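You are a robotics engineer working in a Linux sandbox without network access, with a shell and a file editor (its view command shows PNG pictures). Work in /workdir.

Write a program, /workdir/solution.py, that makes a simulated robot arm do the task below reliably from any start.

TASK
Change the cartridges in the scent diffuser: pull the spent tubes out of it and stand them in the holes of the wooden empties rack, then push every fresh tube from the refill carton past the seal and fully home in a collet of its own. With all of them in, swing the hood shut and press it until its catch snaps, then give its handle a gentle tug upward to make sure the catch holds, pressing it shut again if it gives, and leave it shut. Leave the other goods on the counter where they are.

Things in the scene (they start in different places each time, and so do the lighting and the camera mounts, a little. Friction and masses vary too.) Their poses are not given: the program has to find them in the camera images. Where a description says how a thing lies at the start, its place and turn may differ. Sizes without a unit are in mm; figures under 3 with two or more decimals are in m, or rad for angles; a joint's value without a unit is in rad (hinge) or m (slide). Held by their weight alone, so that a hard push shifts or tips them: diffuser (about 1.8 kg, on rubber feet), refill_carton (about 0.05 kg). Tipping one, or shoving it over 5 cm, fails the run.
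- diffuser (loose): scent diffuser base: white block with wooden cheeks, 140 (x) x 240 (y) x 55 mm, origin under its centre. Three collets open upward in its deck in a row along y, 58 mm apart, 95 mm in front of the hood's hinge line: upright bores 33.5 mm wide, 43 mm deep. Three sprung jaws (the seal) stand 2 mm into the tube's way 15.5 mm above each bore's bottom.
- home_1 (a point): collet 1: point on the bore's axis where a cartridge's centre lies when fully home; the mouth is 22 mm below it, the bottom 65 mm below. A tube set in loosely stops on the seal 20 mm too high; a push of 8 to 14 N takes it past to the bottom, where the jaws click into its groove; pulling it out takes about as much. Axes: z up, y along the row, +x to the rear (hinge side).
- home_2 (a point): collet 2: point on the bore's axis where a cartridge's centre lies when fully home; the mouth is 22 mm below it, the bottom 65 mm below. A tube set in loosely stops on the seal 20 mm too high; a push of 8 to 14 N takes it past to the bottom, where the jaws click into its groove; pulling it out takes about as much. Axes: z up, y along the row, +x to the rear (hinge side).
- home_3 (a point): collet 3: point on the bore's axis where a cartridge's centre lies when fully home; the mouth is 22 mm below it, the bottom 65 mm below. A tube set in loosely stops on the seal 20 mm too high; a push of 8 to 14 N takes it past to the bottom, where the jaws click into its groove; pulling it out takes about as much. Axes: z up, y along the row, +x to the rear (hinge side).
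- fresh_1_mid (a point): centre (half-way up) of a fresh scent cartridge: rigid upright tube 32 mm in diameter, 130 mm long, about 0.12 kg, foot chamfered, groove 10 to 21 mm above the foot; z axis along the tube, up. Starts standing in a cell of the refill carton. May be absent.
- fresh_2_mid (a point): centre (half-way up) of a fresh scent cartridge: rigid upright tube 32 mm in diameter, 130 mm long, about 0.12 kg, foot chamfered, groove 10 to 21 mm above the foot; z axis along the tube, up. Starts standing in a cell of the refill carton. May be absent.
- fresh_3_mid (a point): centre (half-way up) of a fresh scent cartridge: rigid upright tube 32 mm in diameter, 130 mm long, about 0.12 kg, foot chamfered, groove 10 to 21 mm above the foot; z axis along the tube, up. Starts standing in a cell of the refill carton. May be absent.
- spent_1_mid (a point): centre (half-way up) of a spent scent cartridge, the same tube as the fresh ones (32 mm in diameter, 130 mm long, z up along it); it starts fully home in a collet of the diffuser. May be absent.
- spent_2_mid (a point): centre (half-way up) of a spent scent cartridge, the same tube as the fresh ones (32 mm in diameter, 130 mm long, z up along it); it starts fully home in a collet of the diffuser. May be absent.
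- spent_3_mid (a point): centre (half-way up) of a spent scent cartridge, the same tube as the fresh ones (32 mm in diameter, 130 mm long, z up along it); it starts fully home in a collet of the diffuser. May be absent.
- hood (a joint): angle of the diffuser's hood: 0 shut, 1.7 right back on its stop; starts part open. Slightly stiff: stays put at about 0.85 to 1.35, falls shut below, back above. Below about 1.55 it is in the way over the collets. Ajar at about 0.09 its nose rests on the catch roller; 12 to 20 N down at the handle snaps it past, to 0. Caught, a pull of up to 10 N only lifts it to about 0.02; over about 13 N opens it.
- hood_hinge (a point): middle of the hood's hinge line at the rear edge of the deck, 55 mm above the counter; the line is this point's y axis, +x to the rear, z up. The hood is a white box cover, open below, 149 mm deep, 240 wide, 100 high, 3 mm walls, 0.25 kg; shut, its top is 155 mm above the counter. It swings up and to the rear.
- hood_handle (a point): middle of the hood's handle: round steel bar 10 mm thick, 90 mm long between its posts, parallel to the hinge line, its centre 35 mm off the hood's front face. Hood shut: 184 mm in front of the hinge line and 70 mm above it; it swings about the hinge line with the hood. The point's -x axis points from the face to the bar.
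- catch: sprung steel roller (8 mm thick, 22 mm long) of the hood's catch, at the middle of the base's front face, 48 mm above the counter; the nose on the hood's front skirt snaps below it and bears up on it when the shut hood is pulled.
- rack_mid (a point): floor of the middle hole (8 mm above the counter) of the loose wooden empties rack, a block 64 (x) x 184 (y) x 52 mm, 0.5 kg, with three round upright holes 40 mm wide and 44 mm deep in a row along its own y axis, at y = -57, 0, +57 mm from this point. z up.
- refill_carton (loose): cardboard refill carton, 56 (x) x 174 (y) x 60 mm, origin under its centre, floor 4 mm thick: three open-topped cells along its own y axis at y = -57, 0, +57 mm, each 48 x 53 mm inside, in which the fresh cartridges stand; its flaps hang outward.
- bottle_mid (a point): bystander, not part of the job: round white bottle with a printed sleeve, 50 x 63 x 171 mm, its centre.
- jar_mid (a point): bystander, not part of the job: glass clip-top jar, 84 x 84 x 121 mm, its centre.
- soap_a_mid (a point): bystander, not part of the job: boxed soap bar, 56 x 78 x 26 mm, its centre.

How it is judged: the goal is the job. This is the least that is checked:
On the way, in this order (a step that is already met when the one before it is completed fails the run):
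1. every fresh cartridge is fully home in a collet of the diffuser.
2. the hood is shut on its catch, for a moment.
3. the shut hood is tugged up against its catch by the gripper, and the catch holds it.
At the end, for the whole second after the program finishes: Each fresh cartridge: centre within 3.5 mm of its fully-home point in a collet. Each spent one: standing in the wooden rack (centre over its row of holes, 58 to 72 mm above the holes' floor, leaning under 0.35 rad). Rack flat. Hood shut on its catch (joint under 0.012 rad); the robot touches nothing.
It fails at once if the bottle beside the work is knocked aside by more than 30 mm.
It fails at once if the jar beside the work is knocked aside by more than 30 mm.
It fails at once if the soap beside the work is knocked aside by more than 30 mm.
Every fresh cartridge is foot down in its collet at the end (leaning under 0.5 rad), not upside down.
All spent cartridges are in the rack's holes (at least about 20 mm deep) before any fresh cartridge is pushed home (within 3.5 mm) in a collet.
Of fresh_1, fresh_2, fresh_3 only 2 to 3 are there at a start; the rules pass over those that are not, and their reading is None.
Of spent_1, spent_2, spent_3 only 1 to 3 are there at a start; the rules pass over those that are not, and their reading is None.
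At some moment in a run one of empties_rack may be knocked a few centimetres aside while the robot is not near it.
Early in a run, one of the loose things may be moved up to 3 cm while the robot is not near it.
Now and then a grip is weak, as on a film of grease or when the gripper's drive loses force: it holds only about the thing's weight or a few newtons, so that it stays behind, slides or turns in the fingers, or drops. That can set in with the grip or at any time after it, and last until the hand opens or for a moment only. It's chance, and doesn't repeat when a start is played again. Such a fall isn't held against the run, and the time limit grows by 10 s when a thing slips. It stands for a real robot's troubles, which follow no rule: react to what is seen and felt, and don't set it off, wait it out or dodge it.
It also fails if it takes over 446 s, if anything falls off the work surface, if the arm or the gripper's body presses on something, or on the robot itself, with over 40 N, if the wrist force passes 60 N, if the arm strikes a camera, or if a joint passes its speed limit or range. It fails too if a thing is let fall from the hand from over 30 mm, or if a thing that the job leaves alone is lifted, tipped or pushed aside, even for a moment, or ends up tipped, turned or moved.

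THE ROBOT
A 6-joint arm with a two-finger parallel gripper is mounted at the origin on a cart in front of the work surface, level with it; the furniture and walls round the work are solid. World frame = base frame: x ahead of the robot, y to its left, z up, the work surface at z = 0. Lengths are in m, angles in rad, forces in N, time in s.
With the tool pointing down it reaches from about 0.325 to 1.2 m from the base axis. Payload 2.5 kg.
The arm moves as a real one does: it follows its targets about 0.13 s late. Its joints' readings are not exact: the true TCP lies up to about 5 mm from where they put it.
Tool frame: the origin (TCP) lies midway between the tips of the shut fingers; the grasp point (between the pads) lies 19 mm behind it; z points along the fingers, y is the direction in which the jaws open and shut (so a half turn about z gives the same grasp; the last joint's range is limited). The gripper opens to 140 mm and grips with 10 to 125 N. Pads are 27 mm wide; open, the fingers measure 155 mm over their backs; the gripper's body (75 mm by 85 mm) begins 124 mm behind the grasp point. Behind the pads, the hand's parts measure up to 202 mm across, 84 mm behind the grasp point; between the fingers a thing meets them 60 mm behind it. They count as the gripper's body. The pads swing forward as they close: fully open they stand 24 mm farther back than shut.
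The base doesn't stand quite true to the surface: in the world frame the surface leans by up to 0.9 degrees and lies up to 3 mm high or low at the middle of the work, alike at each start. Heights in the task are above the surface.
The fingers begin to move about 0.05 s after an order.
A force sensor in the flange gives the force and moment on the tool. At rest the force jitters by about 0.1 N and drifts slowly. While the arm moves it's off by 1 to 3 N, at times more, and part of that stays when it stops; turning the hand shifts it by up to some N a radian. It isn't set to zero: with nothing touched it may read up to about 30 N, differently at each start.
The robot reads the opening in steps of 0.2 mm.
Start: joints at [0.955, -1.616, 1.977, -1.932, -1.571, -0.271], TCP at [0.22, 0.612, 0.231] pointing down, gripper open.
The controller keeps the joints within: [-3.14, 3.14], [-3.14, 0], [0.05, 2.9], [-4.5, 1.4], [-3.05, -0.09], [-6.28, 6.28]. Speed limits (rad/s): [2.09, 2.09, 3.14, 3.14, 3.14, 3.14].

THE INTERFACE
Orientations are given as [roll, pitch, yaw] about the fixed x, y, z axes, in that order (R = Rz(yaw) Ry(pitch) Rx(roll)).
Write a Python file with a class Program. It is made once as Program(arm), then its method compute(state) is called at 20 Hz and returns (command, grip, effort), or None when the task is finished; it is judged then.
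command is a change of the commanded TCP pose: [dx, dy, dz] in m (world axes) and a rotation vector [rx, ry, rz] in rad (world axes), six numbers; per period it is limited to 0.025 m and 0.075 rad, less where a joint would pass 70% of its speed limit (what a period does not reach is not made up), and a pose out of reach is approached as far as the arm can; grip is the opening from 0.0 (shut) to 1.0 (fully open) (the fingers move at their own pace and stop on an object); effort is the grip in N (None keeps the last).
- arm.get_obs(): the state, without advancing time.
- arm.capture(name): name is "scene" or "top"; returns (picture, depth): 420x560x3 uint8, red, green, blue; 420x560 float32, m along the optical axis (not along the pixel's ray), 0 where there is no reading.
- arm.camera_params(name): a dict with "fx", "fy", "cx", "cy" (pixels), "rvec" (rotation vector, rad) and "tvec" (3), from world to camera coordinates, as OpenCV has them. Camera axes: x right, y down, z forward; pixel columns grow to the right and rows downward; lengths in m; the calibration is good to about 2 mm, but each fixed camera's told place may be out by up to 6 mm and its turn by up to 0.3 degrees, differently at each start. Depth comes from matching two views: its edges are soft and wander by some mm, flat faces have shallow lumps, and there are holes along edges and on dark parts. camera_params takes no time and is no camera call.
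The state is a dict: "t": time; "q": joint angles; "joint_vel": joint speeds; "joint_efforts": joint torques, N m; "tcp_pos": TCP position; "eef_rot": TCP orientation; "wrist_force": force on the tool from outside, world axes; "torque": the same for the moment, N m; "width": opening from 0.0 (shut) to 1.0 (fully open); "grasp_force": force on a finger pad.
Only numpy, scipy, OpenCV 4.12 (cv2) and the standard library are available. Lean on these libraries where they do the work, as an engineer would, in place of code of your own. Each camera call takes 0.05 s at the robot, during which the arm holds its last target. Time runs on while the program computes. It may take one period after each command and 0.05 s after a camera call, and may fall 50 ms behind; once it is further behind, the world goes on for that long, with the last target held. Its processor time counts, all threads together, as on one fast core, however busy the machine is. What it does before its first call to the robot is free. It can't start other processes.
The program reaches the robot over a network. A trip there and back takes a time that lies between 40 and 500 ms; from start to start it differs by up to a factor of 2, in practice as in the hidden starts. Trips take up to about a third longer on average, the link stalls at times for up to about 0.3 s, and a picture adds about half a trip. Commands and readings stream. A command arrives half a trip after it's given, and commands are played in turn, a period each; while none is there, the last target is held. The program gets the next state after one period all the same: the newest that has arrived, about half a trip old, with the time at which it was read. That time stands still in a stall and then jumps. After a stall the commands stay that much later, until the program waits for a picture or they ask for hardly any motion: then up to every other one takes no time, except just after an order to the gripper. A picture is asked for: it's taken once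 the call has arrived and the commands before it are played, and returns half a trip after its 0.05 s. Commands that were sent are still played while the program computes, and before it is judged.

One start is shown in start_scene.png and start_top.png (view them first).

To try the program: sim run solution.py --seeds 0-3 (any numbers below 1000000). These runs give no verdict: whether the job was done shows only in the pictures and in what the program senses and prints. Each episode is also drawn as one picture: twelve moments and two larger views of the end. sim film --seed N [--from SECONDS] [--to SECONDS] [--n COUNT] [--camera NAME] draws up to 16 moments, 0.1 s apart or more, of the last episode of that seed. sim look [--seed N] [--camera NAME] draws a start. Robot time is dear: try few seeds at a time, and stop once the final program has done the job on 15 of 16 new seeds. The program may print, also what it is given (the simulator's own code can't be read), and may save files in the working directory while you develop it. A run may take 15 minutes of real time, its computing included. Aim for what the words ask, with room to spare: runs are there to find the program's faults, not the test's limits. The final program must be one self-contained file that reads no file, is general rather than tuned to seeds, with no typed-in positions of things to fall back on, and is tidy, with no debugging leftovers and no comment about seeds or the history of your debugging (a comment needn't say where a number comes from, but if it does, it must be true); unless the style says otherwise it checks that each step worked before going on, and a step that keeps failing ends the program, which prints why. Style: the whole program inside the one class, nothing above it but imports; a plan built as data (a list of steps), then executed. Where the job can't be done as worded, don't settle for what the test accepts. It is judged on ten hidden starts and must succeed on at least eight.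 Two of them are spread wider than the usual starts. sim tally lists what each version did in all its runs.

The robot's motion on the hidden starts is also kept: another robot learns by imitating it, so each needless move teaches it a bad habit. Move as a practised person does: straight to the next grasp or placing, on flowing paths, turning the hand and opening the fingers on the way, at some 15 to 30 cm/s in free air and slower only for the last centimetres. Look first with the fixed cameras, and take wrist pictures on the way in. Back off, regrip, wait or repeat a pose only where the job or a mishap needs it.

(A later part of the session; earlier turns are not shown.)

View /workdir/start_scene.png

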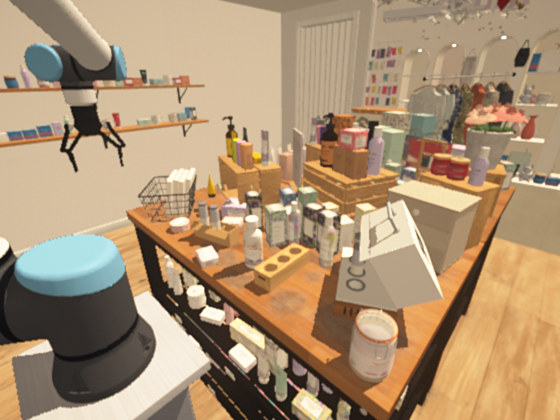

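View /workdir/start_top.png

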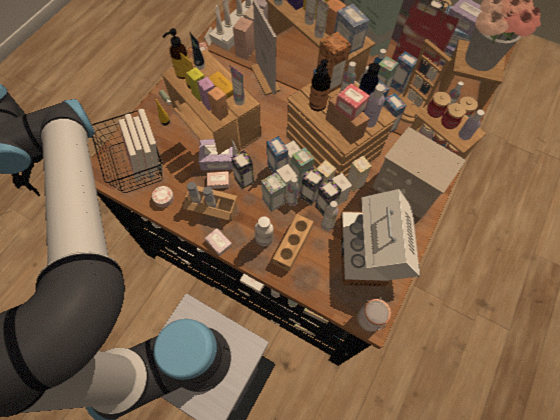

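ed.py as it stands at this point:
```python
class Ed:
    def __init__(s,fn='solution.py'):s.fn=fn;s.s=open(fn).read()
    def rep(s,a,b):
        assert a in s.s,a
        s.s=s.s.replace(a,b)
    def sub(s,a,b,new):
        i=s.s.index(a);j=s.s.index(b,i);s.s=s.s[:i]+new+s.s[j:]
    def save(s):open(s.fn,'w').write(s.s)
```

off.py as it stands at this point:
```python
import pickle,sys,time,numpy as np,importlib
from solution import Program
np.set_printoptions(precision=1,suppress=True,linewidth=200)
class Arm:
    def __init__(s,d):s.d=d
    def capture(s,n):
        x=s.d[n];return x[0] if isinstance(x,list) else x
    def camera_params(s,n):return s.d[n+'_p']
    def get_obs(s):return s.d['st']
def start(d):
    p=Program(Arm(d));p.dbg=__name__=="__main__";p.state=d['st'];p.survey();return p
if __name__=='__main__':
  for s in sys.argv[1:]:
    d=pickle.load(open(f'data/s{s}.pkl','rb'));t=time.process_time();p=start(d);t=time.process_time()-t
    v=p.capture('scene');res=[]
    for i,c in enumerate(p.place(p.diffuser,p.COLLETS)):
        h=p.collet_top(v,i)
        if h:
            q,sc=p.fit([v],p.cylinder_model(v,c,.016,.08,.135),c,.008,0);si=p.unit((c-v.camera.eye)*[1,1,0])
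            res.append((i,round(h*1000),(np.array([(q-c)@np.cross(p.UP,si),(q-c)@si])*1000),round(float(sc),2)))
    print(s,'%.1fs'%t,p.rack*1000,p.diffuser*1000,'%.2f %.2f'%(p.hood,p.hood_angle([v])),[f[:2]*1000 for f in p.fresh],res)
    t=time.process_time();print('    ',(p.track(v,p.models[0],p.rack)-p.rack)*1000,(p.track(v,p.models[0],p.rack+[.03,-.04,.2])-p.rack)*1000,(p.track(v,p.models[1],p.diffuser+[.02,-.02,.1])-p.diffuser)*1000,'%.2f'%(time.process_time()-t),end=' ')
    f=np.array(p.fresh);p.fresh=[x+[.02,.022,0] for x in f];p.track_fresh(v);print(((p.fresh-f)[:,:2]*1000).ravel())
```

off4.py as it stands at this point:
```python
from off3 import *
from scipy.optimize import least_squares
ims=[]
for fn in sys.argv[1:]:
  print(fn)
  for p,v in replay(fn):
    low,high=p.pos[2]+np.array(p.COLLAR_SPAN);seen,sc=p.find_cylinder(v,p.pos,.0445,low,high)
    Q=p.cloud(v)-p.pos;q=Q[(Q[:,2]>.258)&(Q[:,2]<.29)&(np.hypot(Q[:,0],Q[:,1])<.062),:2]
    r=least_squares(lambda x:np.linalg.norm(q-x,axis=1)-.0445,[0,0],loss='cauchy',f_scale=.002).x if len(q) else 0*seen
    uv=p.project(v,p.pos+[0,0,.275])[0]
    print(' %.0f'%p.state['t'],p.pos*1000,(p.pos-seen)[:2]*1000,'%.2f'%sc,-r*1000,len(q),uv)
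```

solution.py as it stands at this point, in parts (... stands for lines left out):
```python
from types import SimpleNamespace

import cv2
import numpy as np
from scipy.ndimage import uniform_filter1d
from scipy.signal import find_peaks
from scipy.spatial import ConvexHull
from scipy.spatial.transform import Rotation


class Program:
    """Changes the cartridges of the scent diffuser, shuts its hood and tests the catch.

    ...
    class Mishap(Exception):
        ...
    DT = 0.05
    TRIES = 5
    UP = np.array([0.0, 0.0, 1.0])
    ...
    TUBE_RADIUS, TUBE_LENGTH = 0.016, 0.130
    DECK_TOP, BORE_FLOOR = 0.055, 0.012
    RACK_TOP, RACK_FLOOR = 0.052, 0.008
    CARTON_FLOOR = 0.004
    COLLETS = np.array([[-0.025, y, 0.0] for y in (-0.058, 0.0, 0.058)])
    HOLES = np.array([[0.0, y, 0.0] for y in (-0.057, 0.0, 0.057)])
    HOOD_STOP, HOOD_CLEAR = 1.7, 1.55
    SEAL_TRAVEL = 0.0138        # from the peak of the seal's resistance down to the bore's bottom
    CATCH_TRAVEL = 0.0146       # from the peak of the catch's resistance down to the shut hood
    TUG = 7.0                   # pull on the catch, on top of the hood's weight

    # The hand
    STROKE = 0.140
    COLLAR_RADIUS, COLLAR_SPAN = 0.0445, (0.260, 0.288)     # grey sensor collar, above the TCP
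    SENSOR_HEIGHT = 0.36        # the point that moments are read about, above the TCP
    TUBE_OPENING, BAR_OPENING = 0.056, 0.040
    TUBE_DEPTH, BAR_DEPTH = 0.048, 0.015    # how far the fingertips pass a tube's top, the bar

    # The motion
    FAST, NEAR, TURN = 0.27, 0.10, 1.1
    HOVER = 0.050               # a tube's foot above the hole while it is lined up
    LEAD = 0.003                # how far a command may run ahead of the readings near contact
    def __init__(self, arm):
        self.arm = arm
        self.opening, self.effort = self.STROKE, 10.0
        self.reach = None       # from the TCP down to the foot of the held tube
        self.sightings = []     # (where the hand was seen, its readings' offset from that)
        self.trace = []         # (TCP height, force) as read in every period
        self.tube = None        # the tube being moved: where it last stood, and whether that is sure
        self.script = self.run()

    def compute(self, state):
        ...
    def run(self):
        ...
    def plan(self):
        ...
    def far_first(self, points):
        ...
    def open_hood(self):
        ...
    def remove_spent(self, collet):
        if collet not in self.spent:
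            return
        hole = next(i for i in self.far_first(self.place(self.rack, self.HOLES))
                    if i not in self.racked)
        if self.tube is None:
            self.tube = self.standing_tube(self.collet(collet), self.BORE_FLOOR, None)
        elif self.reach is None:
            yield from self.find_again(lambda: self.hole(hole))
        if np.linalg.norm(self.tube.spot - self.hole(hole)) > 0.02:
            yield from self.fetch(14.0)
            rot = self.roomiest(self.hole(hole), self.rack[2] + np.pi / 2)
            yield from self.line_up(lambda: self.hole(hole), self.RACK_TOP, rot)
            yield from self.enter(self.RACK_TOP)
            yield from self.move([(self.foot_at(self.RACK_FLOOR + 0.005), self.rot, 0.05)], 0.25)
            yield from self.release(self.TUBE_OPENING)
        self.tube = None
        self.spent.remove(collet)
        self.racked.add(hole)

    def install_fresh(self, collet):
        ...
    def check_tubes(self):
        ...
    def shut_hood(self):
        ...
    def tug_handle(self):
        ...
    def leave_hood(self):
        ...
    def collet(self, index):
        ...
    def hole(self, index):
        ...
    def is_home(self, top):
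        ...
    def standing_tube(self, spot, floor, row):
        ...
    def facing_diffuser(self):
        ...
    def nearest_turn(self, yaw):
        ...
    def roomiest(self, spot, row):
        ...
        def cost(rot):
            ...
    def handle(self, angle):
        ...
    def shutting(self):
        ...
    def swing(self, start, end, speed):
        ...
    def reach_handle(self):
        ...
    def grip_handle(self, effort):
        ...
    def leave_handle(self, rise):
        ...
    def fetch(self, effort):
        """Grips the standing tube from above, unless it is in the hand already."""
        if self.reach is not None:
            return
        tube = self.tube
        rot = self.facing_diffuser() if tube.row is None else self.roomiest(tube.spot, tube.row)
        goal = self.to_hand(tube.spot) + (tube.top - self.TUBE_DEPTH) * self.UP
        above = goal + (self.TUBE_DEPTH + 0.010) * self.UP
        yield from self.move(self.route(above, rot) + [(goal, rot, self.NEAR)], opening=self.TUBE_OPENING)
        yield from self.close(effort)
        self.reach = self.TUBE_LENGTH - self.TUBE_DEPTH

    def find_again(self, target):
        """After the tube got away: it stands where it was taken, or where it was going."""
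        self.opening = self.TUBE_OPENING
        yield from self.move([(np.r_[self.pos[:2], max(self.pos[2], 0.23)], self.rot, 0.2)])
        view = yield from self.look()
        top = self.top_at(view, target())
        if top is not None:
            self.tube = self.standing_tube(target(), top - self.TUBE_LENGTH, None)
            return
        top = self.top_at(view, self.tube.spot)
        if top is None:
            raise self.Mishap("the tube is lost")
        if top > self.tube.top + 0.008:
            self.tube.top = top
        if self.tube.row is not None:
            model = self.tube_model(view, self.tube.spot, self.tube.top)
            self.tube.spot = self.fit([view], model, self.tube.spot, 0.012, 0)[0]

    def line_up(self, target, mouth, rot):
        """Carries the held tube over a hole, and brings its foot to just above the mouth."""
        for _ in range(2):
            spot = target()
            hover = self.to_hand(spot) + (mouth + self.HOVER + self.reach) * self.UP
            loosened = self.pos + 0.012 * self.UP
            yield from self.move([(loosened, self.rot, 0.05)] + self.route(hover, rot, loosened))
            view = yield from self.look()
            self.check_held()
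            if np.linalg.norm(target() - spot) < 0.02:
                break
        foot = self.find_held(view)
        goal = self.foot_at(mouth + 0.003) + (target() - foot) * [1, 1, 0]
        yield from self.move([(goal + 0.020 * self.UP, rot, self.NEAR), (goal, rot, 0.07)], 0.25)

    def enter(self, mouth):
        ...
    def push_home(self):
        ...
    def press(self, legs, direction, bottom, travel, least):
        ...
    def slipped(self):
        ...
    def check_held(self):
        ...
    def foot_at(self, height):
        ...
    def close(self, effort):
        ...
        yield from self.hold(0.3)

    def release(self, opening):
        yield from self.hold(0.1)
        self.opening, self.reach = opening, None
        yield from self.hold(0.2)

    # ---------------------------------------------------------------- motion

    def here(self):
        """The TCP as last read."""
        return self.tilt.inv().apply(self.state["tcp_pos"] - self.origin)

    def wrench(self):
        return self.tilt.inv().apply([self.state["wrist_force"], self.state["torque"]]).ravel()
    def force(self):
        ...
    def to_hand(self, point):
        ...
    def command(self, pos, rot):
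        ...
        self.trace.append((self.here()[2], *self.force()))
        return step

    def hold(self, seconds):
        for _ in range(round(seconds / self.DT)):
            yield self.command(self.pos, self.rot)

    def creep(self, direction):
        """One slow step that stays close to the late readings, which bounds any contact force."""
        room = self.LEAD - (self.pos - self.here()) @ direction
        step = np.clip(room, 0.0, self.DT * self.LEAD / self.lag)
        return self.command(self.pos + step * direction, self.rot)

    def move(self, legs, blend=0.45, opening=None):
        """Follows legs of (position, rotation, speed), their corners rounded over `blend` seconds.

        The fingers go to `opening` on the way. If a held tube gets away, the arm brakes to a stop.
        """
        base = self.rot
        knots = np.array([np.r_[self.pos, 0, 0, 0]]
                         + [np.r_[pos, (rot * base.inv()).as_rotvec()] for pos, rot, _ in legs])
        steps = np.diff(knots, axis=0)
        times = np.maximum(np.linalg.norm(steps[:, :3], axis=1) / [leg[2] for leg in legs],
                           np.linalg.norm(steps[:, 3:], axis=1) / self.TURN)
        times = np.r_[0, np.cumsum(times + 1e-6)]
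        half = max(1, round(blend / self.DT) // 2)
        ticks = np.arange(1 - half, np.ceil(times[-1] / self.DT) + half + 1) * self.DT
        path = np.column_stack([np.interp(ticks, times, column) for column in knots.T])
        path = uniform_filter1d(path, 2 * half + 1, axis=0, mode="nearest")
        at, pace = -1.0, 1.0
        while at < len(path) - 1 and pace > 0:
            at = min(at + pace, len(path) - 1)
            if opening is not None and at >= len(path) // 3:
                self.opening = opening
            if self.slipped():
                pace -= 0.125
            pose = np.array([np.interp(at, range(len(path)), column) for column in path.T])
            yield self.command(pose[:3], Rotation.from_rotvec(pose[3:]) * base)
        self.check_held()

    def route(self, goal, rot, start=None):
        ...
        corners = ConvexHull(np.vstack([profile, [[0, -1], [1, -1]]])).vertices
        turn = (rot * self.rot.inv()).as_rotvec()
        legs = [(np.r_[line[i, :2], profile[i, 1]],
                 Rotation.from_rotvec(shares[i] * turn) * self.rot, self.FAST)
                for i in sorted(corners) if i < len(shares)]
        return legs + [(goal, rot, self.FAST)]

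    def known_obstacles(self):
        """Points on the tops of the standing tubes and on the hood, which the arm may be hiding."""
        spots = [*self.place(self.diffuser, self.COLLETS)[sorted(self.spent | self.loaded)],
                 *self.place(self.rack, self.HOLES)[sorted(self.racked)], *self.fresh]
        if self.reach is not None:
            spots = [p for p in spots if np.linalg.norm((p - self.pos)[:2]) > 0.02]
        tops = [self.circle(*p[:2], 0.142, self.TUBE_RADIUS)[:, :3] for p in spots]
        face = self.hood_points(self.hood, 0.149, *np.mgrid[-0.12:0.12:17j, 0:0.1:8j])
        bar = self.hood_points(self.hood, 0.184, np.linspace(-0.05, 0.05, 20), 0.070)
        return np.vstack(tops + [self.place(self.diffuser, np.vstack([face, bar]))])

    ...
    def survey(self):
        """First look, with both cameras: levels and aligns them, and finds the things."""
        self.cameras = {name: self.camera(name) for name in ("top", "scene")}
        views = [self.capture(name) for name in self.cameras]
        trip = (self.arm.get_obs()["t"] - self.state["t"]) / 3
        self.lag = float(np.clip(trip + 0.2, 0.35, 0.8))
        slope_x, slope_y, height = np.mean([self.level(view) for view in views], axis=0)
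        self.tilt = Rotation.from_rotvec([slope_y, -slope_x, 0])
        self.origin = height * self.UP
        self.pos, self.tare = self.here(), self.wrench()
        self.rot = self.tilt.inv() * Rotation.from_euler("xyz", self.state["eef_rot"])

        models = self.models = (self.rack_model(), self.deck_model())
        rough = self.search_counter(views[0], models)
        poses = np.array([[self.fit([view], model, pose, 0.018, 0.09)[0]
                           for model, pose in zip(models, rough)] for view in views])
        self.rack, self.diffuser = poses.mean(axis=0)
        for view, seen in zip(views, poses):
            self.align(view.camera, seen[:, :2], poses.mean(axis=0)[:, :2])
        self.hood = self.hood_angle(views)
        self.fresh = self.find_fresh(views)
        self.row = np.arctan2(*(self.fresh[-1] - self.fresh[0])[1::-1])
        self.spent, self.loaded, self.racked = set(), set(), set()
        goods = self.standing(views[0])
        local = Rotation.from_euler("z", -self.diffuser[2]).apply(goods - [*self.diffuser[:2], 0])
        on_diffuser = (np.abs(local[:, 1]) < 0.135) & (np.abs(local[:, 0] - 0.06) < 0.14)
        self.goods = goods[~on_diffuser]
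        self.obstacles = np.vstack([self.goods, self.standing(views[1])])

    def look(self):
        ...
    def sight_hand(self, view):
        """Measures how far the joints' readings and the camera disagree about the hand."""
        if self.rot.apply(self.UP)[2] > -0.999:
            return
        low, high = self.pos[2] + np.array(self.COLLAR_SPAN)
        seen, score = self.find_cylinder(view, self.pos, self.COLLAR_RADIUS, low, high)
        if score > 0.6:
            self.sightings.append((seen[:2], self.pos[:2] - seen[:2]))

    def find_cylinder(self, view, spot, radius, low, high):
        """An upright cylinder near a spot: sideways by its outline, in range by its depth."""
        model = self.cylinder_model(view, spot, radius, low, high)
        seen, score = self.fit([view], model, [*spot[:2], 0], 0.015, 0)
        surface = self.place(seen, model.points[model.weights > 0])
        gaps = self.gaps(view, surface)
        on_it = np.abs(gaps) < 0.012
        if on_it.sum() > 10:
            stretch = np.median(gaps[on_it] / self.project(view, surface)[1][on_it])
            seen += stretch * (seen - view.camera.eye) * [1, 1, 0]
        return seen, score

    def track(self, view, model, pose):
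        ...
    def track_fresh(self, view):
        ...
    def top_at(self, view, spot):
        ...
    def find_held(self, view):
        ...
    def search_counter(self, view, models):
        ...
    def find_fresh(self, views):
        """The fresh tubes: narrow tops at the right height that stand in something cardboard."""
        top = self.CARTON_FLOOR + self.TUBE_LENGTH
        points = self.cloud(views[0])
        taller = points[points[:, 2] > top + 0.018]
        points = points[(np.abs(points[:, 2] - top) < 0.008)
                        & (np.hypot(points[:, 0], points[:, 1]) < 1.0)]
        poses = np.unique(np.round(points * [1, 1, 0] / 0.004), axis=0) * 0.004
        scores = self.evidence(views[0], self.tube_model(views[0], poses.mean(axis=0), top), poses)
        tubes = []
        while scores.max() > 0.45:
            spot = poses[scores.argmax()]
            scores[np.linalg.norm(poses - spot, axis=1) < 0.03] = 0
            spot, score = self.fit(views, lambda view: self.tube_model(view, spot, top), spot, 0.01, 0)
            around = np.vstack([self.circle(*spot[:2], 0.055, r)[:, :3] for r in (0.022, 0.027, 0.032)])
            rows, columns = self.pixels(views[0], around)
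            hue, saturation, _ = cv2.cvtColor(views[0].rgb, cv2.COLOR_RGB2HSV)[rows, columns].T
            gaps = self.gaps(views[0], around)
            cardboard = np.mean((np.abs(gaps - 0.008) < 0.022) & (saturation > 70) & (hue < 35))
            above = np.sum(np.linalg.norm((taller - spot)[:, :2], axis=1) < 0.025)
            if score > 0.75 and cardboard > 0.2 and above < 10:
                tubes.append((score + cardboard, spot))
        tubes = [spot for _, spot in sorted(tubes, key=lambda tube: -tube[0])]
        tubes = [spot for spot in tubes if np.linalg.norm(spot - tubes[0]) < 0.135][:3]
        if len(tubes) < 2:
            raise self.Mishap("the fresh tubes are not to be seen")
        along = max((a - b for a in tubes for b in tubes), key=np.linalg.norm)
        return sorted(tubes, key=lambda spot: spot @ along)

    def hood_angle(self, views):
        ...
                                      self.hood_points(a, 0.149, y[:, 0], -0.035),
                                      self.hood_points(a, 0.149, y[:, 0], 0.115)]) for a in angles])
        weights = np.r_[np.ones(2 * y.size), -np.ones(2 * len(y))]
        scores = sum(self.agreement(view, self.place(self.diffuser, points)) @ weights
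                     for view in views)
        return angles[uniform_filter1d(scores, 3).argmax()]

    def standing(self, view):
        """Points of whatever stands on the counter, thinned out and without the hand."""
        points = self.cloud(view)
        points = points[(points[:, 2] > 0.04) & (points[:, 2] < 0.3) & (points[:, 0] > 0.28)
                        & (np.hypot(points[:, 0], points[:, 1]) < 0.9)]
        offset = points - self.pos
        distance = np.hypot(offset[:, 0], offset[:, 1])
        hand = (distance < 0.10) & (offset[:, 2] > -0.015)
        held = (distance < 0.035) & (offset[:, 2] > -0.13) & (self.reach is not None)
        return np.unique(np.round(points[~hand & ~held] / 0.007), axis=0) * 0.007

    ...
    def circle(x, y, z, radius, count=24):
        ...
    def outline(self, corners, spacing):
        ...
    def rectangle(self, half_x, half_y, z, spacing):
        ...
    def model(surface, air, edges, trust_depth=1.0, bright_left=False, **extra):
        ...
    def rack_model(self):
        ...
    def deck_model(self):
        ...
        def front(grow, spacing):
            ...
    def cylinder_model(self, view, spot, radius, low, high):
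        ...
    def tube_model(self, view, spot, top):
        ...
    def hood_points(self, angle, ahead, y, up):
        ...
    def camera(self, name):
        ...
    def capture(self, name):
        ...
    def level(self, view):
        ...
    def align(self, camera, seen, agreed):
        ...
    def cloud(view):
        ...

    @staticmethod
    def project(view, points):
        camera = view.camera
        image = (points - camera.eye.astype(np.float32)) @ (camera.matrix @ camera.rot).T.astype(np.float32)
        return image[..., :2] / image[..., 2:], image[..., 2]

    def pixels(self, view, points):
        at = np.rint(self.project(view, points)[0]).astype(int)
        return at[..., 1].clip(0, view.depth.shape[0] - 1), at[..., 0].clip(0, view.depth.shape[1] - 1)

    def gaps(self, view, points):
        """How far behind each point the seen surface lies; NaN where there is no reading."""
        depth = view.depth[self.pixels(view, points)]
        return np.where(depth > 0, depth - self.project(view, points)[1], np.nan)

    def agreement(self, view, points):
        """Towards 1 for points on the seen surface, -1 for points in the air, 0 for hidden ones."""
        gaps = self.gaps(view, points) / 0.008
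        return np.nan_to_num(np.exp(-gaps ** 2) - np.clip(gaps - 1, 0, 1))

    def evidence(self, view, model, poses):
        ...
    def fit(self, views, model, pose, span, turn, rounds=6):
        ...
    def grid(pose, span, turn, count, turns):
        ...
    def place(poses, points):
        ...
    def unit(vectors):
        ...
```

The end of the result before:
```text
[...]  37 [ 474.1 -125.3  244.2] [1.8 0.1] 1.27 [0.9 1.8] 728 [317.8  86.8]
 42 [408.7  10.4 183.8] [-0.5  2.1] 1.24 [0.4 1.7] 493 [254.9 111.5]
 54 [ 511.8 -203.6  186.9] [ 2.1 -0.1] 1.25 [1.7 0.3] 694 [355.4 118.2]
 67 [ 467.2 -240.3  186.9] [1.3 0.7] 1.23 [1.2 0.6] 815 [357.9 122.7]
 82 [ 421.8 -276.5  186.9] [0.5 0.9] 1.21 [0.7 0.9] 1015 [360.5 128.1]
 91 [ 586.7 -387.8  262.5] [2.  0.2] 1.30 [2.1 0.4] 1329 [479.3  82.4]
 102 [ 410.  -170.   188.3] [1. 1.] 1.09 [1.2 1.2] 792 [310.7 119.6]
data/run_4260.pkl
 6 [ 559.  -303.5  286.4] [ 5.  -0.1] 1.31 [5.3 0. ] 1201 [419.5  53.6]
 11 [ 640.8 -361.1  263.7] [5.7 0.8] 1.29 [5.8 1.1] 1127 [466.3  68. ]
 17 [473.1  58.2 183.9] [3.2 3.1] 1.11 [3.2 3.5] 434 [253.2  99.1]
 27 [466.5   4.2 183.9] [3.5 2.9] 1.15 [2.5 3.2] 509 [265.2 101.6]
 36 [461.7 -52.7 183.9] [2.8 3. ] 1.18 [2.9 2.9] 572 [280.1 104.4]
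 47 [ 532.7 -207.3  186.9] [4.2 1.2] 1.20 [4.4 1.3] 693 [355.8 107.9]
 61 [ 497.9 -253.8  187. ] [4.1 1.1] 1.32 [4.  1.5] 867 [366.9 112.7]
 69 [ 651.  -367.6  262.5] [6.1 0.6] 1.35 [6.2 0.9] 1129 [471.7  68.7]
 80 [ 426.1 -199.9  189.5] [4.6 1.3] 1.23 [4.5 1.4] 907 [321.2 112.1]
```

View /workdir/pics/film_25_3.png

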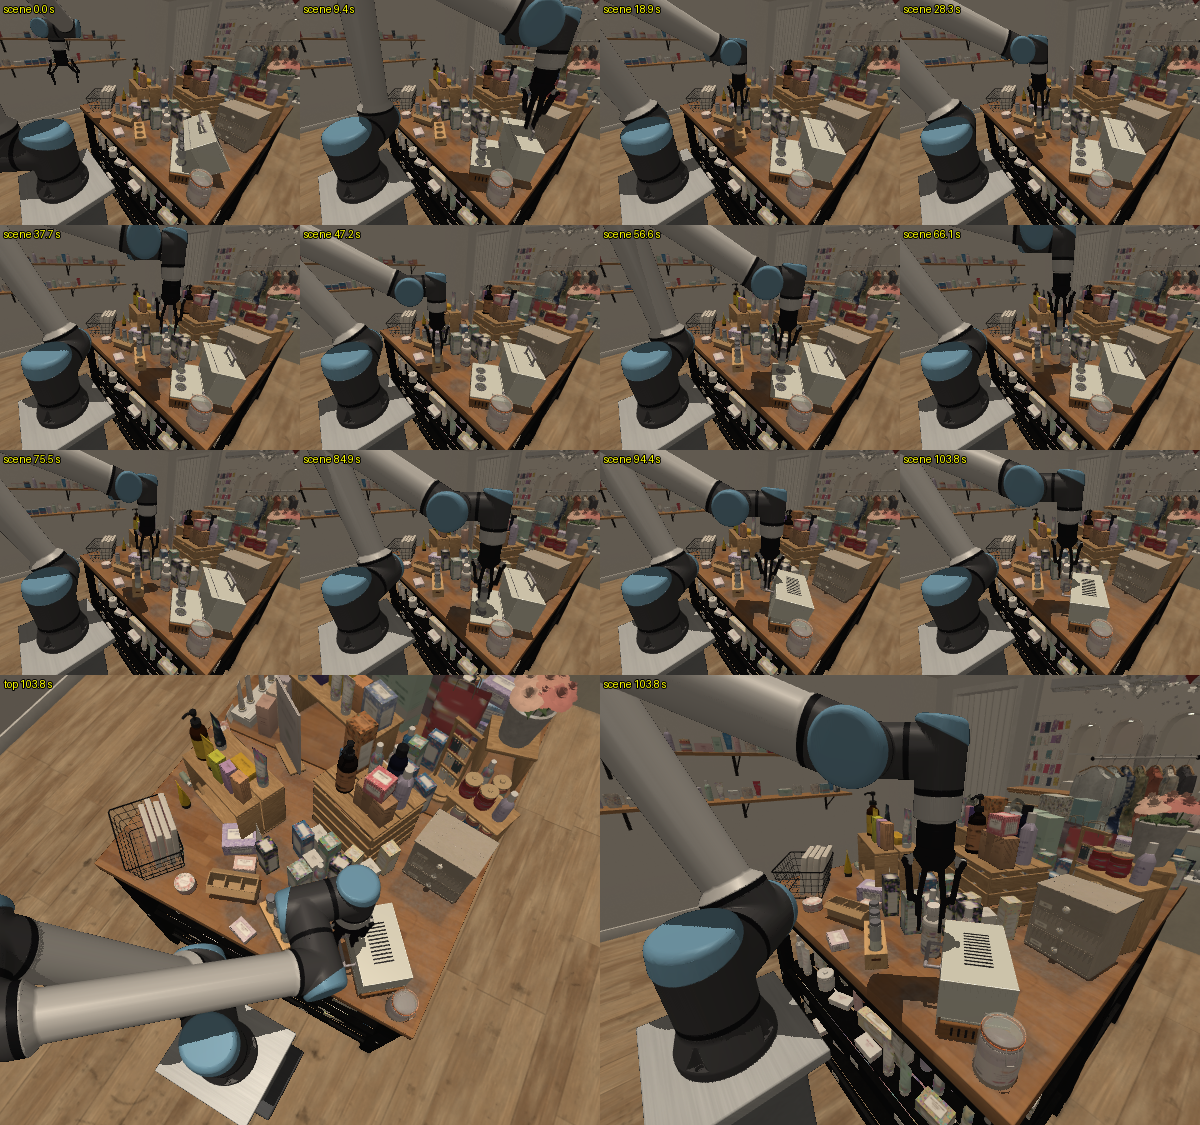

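```bash
cd /workdir; python3 - <<'E'
from ed import Ed
e=Ed()
e.rep("TUG = 7.0 ","TUG = 6.5 ")
e.rep("from scipy.signal","from scipy.optimize import least_squares\nfrom scipy.signal")
e.rep("import ConvexHull","import ConvexHull, KDTree")
e.rep("(0.260, 0.288)","(0.258, 0.290)")
e.sub("        if self.rot.apply(self.UP)[2] > -0.999","    def find_cylinder",'''        points = self.cloud(view) - self.pos
        low, high = self.COLLAR_SPAN
        points = points[(points[:, 2] > low) & (points[:, 2] < high), :2]
        points = points[np.linalg.norm(points, axis=1) < self.COLLAR_RADIUS + 0.018]
        if len(points) < 150 or self.rot.apply(self.UP)[2] > -0.999:
            return
        circle = least_squares(lambda centre: np.linalg.norm(points - centre, axis=1) - self.COLLAR_RADIUS,
                               [0.0, 0.0], loss="cauchy", f_scale=0.002)
        if np.median(np.abs(circle.fun)) < 0.003:
            self.sightings.append((self.pos[:2] + circle.x, -circle.x))

''')
e.sub("    def pixels(","    def agreement",'''    def sample(self, view, image, points):
        """An image's values where the points appear; zero outside it."""
        at = self.project(view, points)[0].astype(np.float32)
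        rows = at.reshape(-1, at.shape[-2], 2)
        values = [cv2.remap(image, rows[i:i + 30000], None, cv2.INTER_NEAREST)
                  for i in range(0, len(rows), 30000)]
        return np.concatenate(values).reshape(at.shape[:-1] + image.shape[2:])

    def gaps(self, view, points):
        """How far behind each point the seen surface lies; NaN where there is no reading."""
        depth = self.sample(view, view.depth, points)
        return np.where(depth > 0, depth - self.project(view, points)[1], np.nan)

''')
e.rep("""            rows, columns = self.pixels(views[0], around)
            hue, saturation, _ = cv2.cvtColor(views[0].rgb, cv2.COLOR_RGB2HSV)[rows, columns].T
""","""            hue, saturation, _ = self.sample(views[0], hsv, around).T
""")
e.rep("        tubes = []\n","        hsv = cv2.cvtColor(views[0].rgb, cv2.COLOR_RGB2HSV)\n        tubes = []\n")
e.sub("    def find_again(","    def line_up",'''    def find_again(self, target):
        """After the tube got away: it stands where it was going or where it was taken, or it fell."""
        for _ in range(4):
            self.opening = self.TUBE_OPENING
            yield from self.move([(np.r_[self.pos[:2], max(self.pos[2], 0.23)], self.rot, 0.2)])
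            view = yield from self.look()
            top = self.top_at(view, target())
            if top is not None:
                self.tube = self.standing_tube(target(), top - self.TUBE_LENGTH, None)
                return
            tube = self.tube
            if tube.row is not None:
                model = self.tube_model(view, tube.spot, tube.top)
                tube.spot = self.fit([view], model, tube.spot, 0.018, 0)[0]
            top = self.top_at(view, tube.spot)
            if top is not None:
                tube.top = top if top > tube.top + 0.008 else tube.top
                return
            yield from self.stand_up_fallen()
        raise self.Mishap("the fallen tube would not stand")

''')
e.rep('''    # ---------------------------------------------------------------- motion
''','''    # ---------------------------------------------------------- a fallen tube

    def stand_up_fallen(self):
        """Stands a fallen tube on the counter with a slanted grip.

        Where there is no room for that grip, it only lays the tube down at a better place.
        """
        yield from self.move(self.route(self.lookout, self.nearest_turn(self.lookout_yaw)))
        view = self.capture("top")
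        centre, axis = self.find_fallen(view)
        if axis[2] > 0.95:
            self.tube = self.standing_tube(centre * [1, 1, 0], centre[2] - self.TUBE_LENGTH / 2, 0.0)
            return
        points = self.cloud(view)
        points = points[(points[:, 0] > 0.28) & (np.linalg.norm((points - self.pos)[:, :2], axis=1) > 0.15)]
        along = np.clip((points - centre) @ axis, -0.065, 0.065)
        others = np.linalg.norm(points - centre - np.outer(along, axis), axis=1) > 0.028
        things = KDTree(points[others & (points[:, 2] > 0.012)])
        counter = KDTree(points[np.abs(points[:, 2]) < 0.035, :2])

        side = self.unit(self.UP - axis[2] * axis)
        slant = np.arccos(axis[2]) / 2
        stand = self.room(things, *self.hold_pose(centre, axis, side, slant)) > 0.004
        slant = slant if stand else np.pi / 2
        pick = self.hold_pose(centre, axis, side, slant)
        if self.room(things, *pick) < -0.008:
            raise self.Mishap("there is no room to grip the fallen tube")
        spot, drop = self.place_to_set(things, counter, centre, slant, stand)
        if self.rot.apply([0, 1, 0]) @ pick[1].apply([0, 1, 0]) < 0:
            flip = Rotation.from_euler("z", np.pi)
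            pick, drop = (pick[0], pick[1] * flip), (drop[0], drop[1] * flip)

        self.opening = self.TUBE_OPENING
        yield from self.come_in(*pick)
        yield from self.close(20.0)
        self.reach = 0.09
        yield from self.back_out(self.UP)
        yield from self.come_in(drop[0] + 0.009 * self.UP, drop[1], self.UP)
        yield from self.hold(self.lag)
        self.tare, lowest = self.wrench(), self.pos[2] - 0.02
        while self.force()[2] < 2.5 and self.pos[2] > lowest:
            yield self.creep(-self.UP, 0.0015)
        yield from self.move([(np.r_[self.pos[:2], self.here()[2]], self.rot, 0.02)], 0.1)
        yield from self.release(self.TUBE_OPENING)
        yield from self.back_out(-self.rot.apply(self.UP))
        if stand:
            self.tube = self.standing_tube(spot, 0.0, self.rot.as_euler("xyz")[2])

    def hold_pose(self, centre, axis, side, slant):
        """Hand pose on a tube, coming from `slant` off its axis (foot to cap) towards `side`."""
        back = np.cos(slant) * axis + np.sin(slant) * side
        jaws = np.cross(axis, side)
        rot = Rotation.from_matrix(np.column_stack([np.cross(back, jaws), jaws, -back]))
        past_axis = 0.009 if slant > 1.5 else 0.002
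        return self.to_hand(centre + 0.015 * np.cos(slant) * axis - past_axis * back), rot

    def room(self, things, pos, rot):
        """Least clearance of the hand and wrist, as balls, from the things; -1 if out of reach."""
        balls = np.array([*[(0, y * 0.030, -z, 0.010) for y in (-1, 1) for z in (0.01, 0.03, 0.05)],
                          *[(0, y * 0.045, -z, 0.025) for y in (-1, 1) for z in (0.085, 0.12, 0.15)],
                          *[(0, 0, -z, 0.048) for z in (0.16, 0.21, 0.26, 0.31)],
                          *[(0, 0, -z, 0.07) for z in (0.37, 0.48, 0.42)]])
        centres = pos + rot.apply(balls[:, :3])
        wrist = centres[-1]
        if not 0.35 < np.hypot(*wrist[:2]) < 0.95:
            return -1.0
        forearm = wrist - 0.12 * self.unit(wrist * [1, 1, 0])
        return np.min(things.query(np.vstack([centres, forearm]))[0] - np.r_[balls[:, 3], 0.13])

    def place_to_set(self, things, counter, near, slant, stand):
        """The nearest free spot for the tube, standing or lying, and the hand's pose there."""
        spots = self.grid(near * [1, 1, 0], 0.3, 0, 15, 0)
        rim = self.circle(0, 0, 0, 0.06, 8)[:, :2]
        on_counter = counter.query(spots[:, None, :2] + rim)[0].max(axis=1) < 0.02
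        spots = spots[on_counter & (things.query(spots + 0.03 * self.UP)[0] > 0.055)]
        for spot in sorted(spots, key=lambda spot: np.linalg.norm(spot - near)):
            options = []
            for heading in self.circle(0, 0, 0, 1.0, 16)[:, :3]:
                if stand:
                    pose = self.hold_pose(spot + 0.065 * self.UP, self.UP, heading, slant)
                    room = self.room(things, *pose)
                else:
                    centre = spot + self.TUBE_RADIUS * self.UP
                    pose = self.hold_pose(centre, heading, self.UP, slant)
                    ends = things.query([centre + 0.06 * heading, centre - 0.06 * heading])[0]
                    room = min(self.room(things, *pose), ends.min() - 0.02,
                               self.room(things, *self.hold_pose(centre, heading, self.UP, np.pi / 4)))
                options.append((room, pose))
            room, pose = max(options, key=lambda option: option[0])
            if room > 0.022:
                return spot, pose
        raise self.Mishap("there is no free place for the fallen tube")

    def upright(self, rot):
        """The hand's rotation with its slant taken out."""
        return Rotation.align_vectors([-self.UP], [rot.apply(self.UP)])[0] * rot

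    def come_in(self, pos, rot, way=None):
        """Travels with the hand upright, slants it above the goal, and comes in along `way`."""
        near = pos + 0.05 * (-rot.apply(self.UP) if way is None else way)
        above = np.r_[near[:2], 0.24]
        yield from self.move(self.route(above, self.upright(rot))
                             + [(above, rot, 0.2), (near, rot, 0.2), (pos, rot, 0.06)])

    def back_out(self, way):
        near = self.pos + 0.06 * way
        above = np.r_[near[:2], 0.24]
        yield from self.move([(near, self.rot, self.NEAR), (above, self.rot, 0.2),
                              (above, self.upright(self.rot), 0.2)])

    def find_fallen(self, view):
        """Centre and axis (foot to cap) of a grey, tube-sized thing that was not there at first."""
        saturation = cv2.cvtColor(cv2.blur(view.rgb, (3, 3)), cv2.COLOR_RGB2HSV)[..., 1]
        seen = view.depth > 0
        points = np.zeros(view.rgb.shape)
        points[seen] = self.cloud(view)
        new = seen & (np.abs(self.first_depth - view.depth) > 0.012) & (saturation < 90)
        new &= (points[..., 2] > 0.012) & (points[..., 2] < 0.145) & (points[..., 0] > 0.28)
        for spot in self.tube_spots():
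            new &= np.linalg.norm((points - spot)[..., :2], axis=-1) > 0.024
        local = self.in_diffuser(points)
        new &= (np.abs(local[..., 1]) > 0.13) | (np.abs(local[..., 0] - 0.07) > 0.15) | (
            (local[..., 2] > self.DECK_TOP + 0.012) & (local[..., 0] < 0.06))
        count, labels = cv2.connectedComponents(
            cv2.morphologyEx(new.astype(np.uint8), cv2.MORPH_OPEN, np.ones((3, 3), np.uint8)))
        for blob in sorted((points[labels == i] for i in range(1, count)), key=len, reverse=True):
            centre = blob.mean(axis=0)
            axis = np.linalg.svd(blob - centre, full_matrices=False)[2][0]
            if abs(axis[2]) < 0.12:
                axis = self.unit(axis * [1, 1, 0])
            along = (blob - centre) @ axis
            low, high = np.percentile(along, [1, 99])
            spread = np.linalg.norm(blob - centre - np.outer(along, axis), axis=1)
            if len(blob) < 80 or not 0.09 < high - low < 0.16 or np.percentile(spread, 90) > 0.022:
                continue
            sight = centre - view.camera.eye
            centre += (low + high) / 2 * axis + 0.011 * self.unit(sight - (sight @ axis) * axis)
            if axis[2] == 0 and centre[2] < 0.026:
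                centre[2] = self.TUBE_RADIUS
            if abs(axis[2]) > 0.7:
                return centre, axis * np.sign(axis[2])
            # The foot is the end with the longer dark part.
            reach = np.outer(np.linspace(0.046, 0.056, 6), axis)
            skin = centre - 0.016 * self.unit(sight)
            shades = [self.sample(view, view.rgb, skin + sign * reach).mean() for sign in (1, -1)]
            self.dbg=(view,centre,axis,shades)
            return centre, axis if shades[0] > shades[1] else -axis
        raise self.Mishap("the tube is nowhere to be seen")

    # ---------------------------------------------------------------- motion
''')
e.rep("def creep(self, direction):","def creep(self, direction, lead=LEAD):")
e.rep("room = self.LEAD - (","room = lead - (")
e.rep("self.DT * self.LEAD / self.lag","self.DT * lead / self.lag")
e.rep("np.linalg.norm(steps[:, 3:], axis=1) / self.TURN","np.linalg.norm(steps[:, 3:] * [1.8, 1.8, 1], axis=1) / self.TURN")
e.sub("    def known_obstacles","        if self.reach is not None:\n            spots",'''    def tube_spots(self):
        """Where tubes are known to stand, the one being moved apart."""
        spots = [*map(self.collet, self.spent | self.loaded), *map(self.hole, self.racked), *self.fresh]
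        return [spot for spot in spots if self.tube is None or np.linalg.norm(spot - self.tube.spot) > 0.02]

    def known_obstacles(self):
        """Points on the tops of the standing tubes and on the hood, which the arm may be hiding."""
''')
e.rep("""        if self.reach is not None:
            spots = [p for p in spots if np.linalg.norm((p - self.pos)[:2]) > 0.02]
""","""        spots = self.tube_spots() + ([self.tube.spot] if self.tube and self.reach is None else [])
""")
e.rep("""        local = Rotation.from_euler("z", -self.diffuser[2]).apply(goods - [*self.diffuser[:2], 0])
""","""        local = self.in_diffuser(goods)
""")
e.rep("""    def standing(self, view):""","""    def in_diffuser(self, points):
        return self.place([0, 0, -self.diffuser[2]], points - [*self.diffuser[:2], 0])

    def standing(self, view):""")
e.rep("""
        models = self.models =""","""        self.lookout, self.lookout_yaw = self.pos, self.state["eef_rot"][2]
        self.first_depth = views[0].depth

        models = self.models =""")
e.rep("        self.tube = None\n        self.loaded.add","        self.tube = None\n        self.loaded.add")
e.save()
E
cat > drop.py <<'E'
import sys; sys.path.insert(0,'/workdir')
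import numpy as np, dev, cv2
from scipy.spatial import KDTree
from scipy.spatial.transform import Rotation
class Program(dev.Program):
    """Test rig: stands the first tube on the counter, nudges it over, then reports a slip."""
    rigged=False
    def line_up(s,target,mouth,rot):
        rng=np.random.default_rng(int(abs(s.diffuser[0])*1e6))
        fresh=mouth==s.DECK_TOP
        if s.rigged or (rng.random()<.5)!=fresh and not fresh:
            yield from super().line_up(target,mouth,rot);return
        s.rigged=True
        T=KDTree(np.vstack([s.obstacles,s.known_obstacles(),s.place(s.diffuser,s.models[1].edges[:,:3])])[:,:2])
        best=[]
        for k in range(3000):
            p=np.array([rng.uniform(.36,.55),rng.uniform(-.2,.3),0]);a=rng.uniform(0,6.28);d=np.array([np.cos(a),np.sin(a),0])
            L=p+np.outer(np.linspace(-.02,.16,8),d)
            if L[:,0].min()>.36 and L[:,1].max()<.05 and L[:,0].max()<.55 and np.linalg.norm(L[:,:2]-[.365,.15],axis=1).min()>.09:best.append((min(T.query(L[:,:2])[0].min(),.045)+rng.random()*.004,p,d,a))
        _,p,d,a=max(best,key=lambda b:b[0]);print('RIG',p*1000,'cap toward %.0f deg'%np.degrees(a),_)
        r=s.nearest_turn(a);g=s.to_hand(p)+(s.reach+.005)*s.UP
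        yield from s.move([(s.pos+.012*s.UP,s.rot,.05)]+s.route(g+.06*s.UP,r,s.pos+.012*s.UP)+[(g,r,.08)])
        yield from s.release(.056);yield from s.hold(.3)
        yield from s.move([(g+.07*s.UP,r,.1),(g+.07*s.UP-.045*d,r,.1)]);s.opening=0.
        yield from s.move([(g+.035*s.UP-.045*d,r,.1),(g+.035*s.UP+.005*d,r,.05),(g+.12*s.UP,r,.1)])
        raise s.Mishap('rigged drop')
    def find_fallen(s,v):
        f=6
        try: c,a=super().find_fallen(v)
        except s.Mishap:
            cv2.imwrite(s.f.name.replace('data','pics').replace('.pkl','.png'),cv2.resize(v.rgb[130:350,130:450,::-1],None,fx=3,fy=3));raise
        print('FALLEN',c*1000,'%.0f deg'%np.degrees(np.arctan2(a[1],a[0])),a[2],s.dbg[3] if hasattr(s,'dbg') else '')
        u=s.project(v,c)[0].astype(int);im=cv2.resize(v.rgb[u[1]-40:u[1]+40,u[0]-40:u[0]+40,::-1],None,fx=f,fy=f,interpolation=cv2.INTER_CUBIC)
        for k,col in((-.065,(0,0,255)),(.065,(0,255,0))):cv2.circle(im,tuple(((s.project(v,c+k*a)[0]-u+40.5)*f).astype(int).tolist()),3,col,-1)
        cv2.imwrite(s.f.name.replace('data','pics').replace('.pkl','_%d.png'%s.state['t']),im);return c,a
E
OMP_NUM_THREADS=1 python3 off.py 0 7 | cut -c1-200; sim run drop.py --seeds 9,11
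```

```text
seed 9: ran (157.65 s, 3.17 s of it while the program computed)
  peaks (forces smoothed over 0.04 s; joint_speed as a share of its limit): {'wrist_N': 22.73, 'joint_speed': 0.45}
  printed:
    /workdir/data/run_5327.pkl
    6.4 look hood 1.07 hand [-0.3 -0.4] d [0. 0. 0.] r [0. 0. 0.] [143, 150, None]
    10.4 look hood 1.69 hand [-0.3 -0.3] d [0. 0. 0.] r [0. 0. 0.] [142, 142, None]
    RIG [ 462.9 -140.4    0. ] cap toward 231 deg 0.043399243965482434
    20.5 s, remove_spent: rigged drop
    21.7 look hood 1.69 hand [-1.4  0. ] d [0. 0. 0.] r [0. 0. 0.] [None, 141, None]
    FALLEN [ 413.8 -205.6   16. ] -128 deg 0.0 [np.float64(167.83333333333334), np.float64(139.55555555555554)]
    45.4 look hood 1.69 hand [-1.7 -1.4] d [0. 0. 0.] r [-36.8 -34.1   2.5] [None, 142, None]
    FALLEN [ 398.3 -180.8   16. ] 69 deg 0.0 [np.float64(138.94444444444446), np.float64(178.55555555555554)]
    69.4 look hood 1.69 hand [-0.9 -0.3] d [0. 0. 0.] r [0. 0. 0.] [None, 142, None]
    FALLEN [ 383.5 -198.2   16. ] -135 deg 0.0 [np.float64(173.66666666666666), np.float64(138.5)]
    96.5 look hood 1.69 hand [-1.3  0.1] d [0. 0. 0.] r [0. 0. 0.] [None, 142, None]
    102.0 look hood 1.70 hand [-2.5  0.6] d [0. 0. 0.] r [0. 0. 0.] [None, 142, None]
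       held [-1.2  1.7] reach 82>82 raw 86 sc 1.27 [-0.9  2.2]
       enter 1.8s peak 0.8 [0.6 0.6 0.3] moved [0. 0.]
    112.0 look hood 1.69 hand [-2.9  1.9] d [0. 0. 0.] r [0. 0. 0.] [None, None, None]
       held [-1.4  0.3] reach 82>82 raw 83 sc 1.25 [-1.5  0.3]
       enter 1.9s peak 0.8 [-0.5  0.   0.4] moved [0. 0.]
    123.5 look hood 1.69 hand [-1.2 -0.8] d [0. 0. 0.] r [0. 0. 0.] [None, None, 131]
       held [-2.5  1.2] reach 82>82 raw 82 sc 1.29 [-2.9  1.2]
       enter 1.9s peak 0.9 [ 0.1 -0.3  0.4] moved [0. 0.]
       press 2.1s peak 7.5 at 15.1, end 1.3 [-0.1  0.6  1.2]
    137.2 look hood 1.70 hand [-1.3 -1.1] d [0. 0. 0.] r [0. 0. 0.] [None, 157, None]
       held [6.2 1.6] reach 82>82 raw 82 sc 1.34 [7.5 2.1]
       enter 1.9s peak 2.8 [-0.1  0.3  0.9] moved [0. 0.]
       press 2.1s peak 6.6 at 15.4, end 1.6 [-0.2  0.3  1.5]
    144.6 look hood 1.69 hand [-0.4 -0.6] d [0. 0. 0.] r [0. 0. 0.] [None, 143, 142]
       press 2.1s peak 16.6 at 13.7, end -0.9 [ 1.9 -4.3 -9.5]
       tug 4.1s lag 0.44 [ 6.9 -0.5  0.3  0.7  0.6  0.8  1.1  1.1  1.4  1.8  4.4  7.4  8.3  8.2] rise 4.1
    156.2 look hood -0.01 hand [-0.8  0.1] d [0. 0. 0.] r [0. 0. 0.] [156, 155, 155]
    done: cartridges changed, hood shut, catch tested
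seed 11: ran (149.52 s, 2.87 s of it while the program computed)
  peaks (forces smoothed over 0.04 s; joint_speed as a share of its limit): {'wrist_N': 29.91, 'joint_speed': 0.45}
  printed:
    /workdir/data/run_1840.pkl
    6.4 look hood 1.05 hand [5.  0.1] d [0. 0. 0.] r [0. 0. 0.] [173, 174, 167]
    10.4 look hood 1.68 hand [4.6 0.9] d [0. 0. 0.] r [0. 0. 0.] [141, 143, 140]
    RIG [ 487.  -145.6    0. ] cap toward 218 deg 0.04698593529313773
    20.5 s, remove_spent: rigged drop
    21.7 look hood 1.68 hand [4.8 1.5] d [0. 0. 0.] r [0. 0. 0.] [None, 142, 140]
    FALLEN [ 423.4 -200.5   16. ] 39 deg -0.0 [np.float64(118.38888888888889), np.float64(141.83333333333334)]
    45.9 look hood 1.67 hand [3.6 0.8] d [0. 0. 0.] r [-16.6  34.9   1.5] [None, 142, 140]
    FALLEN [ 343.1 -222.5   16. ] 45 deg -0.0 [np.float64(92.94444444444444), np.float64(177.27777777777777)]
    74.4 look hood 1.69 hand [4.5 1.8] d [0. 0. 0.] r [0. 0. 0.] [None, 142, 140]
    79.4 look hood 1.68 hand [5.5 2.1] d [0. 0. 0.] r [0. 0. 0.] [None, 143, 140]
       held [ 1.7 -0.9] reach 82>91 raw 91 sc 1.26 [ 1.7 -1.1]
       enter 2.0s peak 0.7 [0.  0.2 0.5] moved [0. 0.]
    89.9 look hood 1.67 hand [4.8 2.3] d [0. 0. 0.] r [0. 0. 0.] [None, None, 140]
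       held [-1.1  0.9] reach 82>82 raw 81 sc 1.29 [-1.2  1.1]
       enter 1.9s peak 1.0 [-0.   0.1  1. ] moved [0. 0.]
    100.1 look hood 1.68 hand [4.2 2.5] d [0. 0. 0.] r [0. 0. 0.] [None, None, None]
       held [1.7 0.3] reach 82>82 raw 82 sc 1.35 [2.  0.5]
       enter 1.9s peak 1.0 [-0.3  0.5  0.8] moved [0. 0.]
    111.4 look hood 1.68 hand [4.6 0.5] d [0. 0. 0.] r [0. 0. 0.] [None, None, 149]
       held [0.6 1.9] reach 82>82 raw 83 sc 1.49 [1.3 2.3]
       enter 1.9s peak 2.0 [-0.2  1.4  1.9] moved [0. 0.]
       press 2.9s peak 8.6 at 8.4, end -5.4 [-0.1  6.1  3.7]
    125.5 look hood 1.69 hand [ 4.4 -0.2] d [0. 0. 0.] r [0. 0. 0.] [None, None, 140]
       held [-2.4  1.5] reach 82>82 raw 82 sc 1.31 [-2.5  1.6]
       enter 5.4s peak 27.6 [-0.6  2.9  5.7] moved [ 0.6 -0.8]
       press 2.2s peak 8.6 at 14.3, end 0.5 [-0.2  6.5  2.7]
    136.5 look hood 1.67 hand [4.5 0.4] d [0. 0. 0.] r [0. 0. 0.] [None, 142, 140]
       press 2.0s peak 15.8 at 13.5, end -1.1 [ 1.1 -4.2 -8.5]
       tug 4.2s lag 0.46 [ 6.2 -0.4  0.8  0.7  0.7  0.8  0.9  0.7  1.3  1.5  4.1  7.   8.6  8.8] rise 4.0
    148.0 look hood -0.00 hand [4.5 0.8] d [0. 0. 0.] r [0. 0. 0.] [157, 156, 156]
    done: cartridges changed, hood shut, catch tested
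seed 9 drawn, picture: /workdir/pics/film_27_9.png
seed 11 drawn, picture: /workdir/pics/film_27_11.png
2 run
Traceback (most recent call last):
  File "/workdir/off.py", line 17, in <module>
    h=p.collet_top(v,i)
      ^^^^^^^^^^^^
AttributeError: 'Program' object has no attribute 'collet_top'
```

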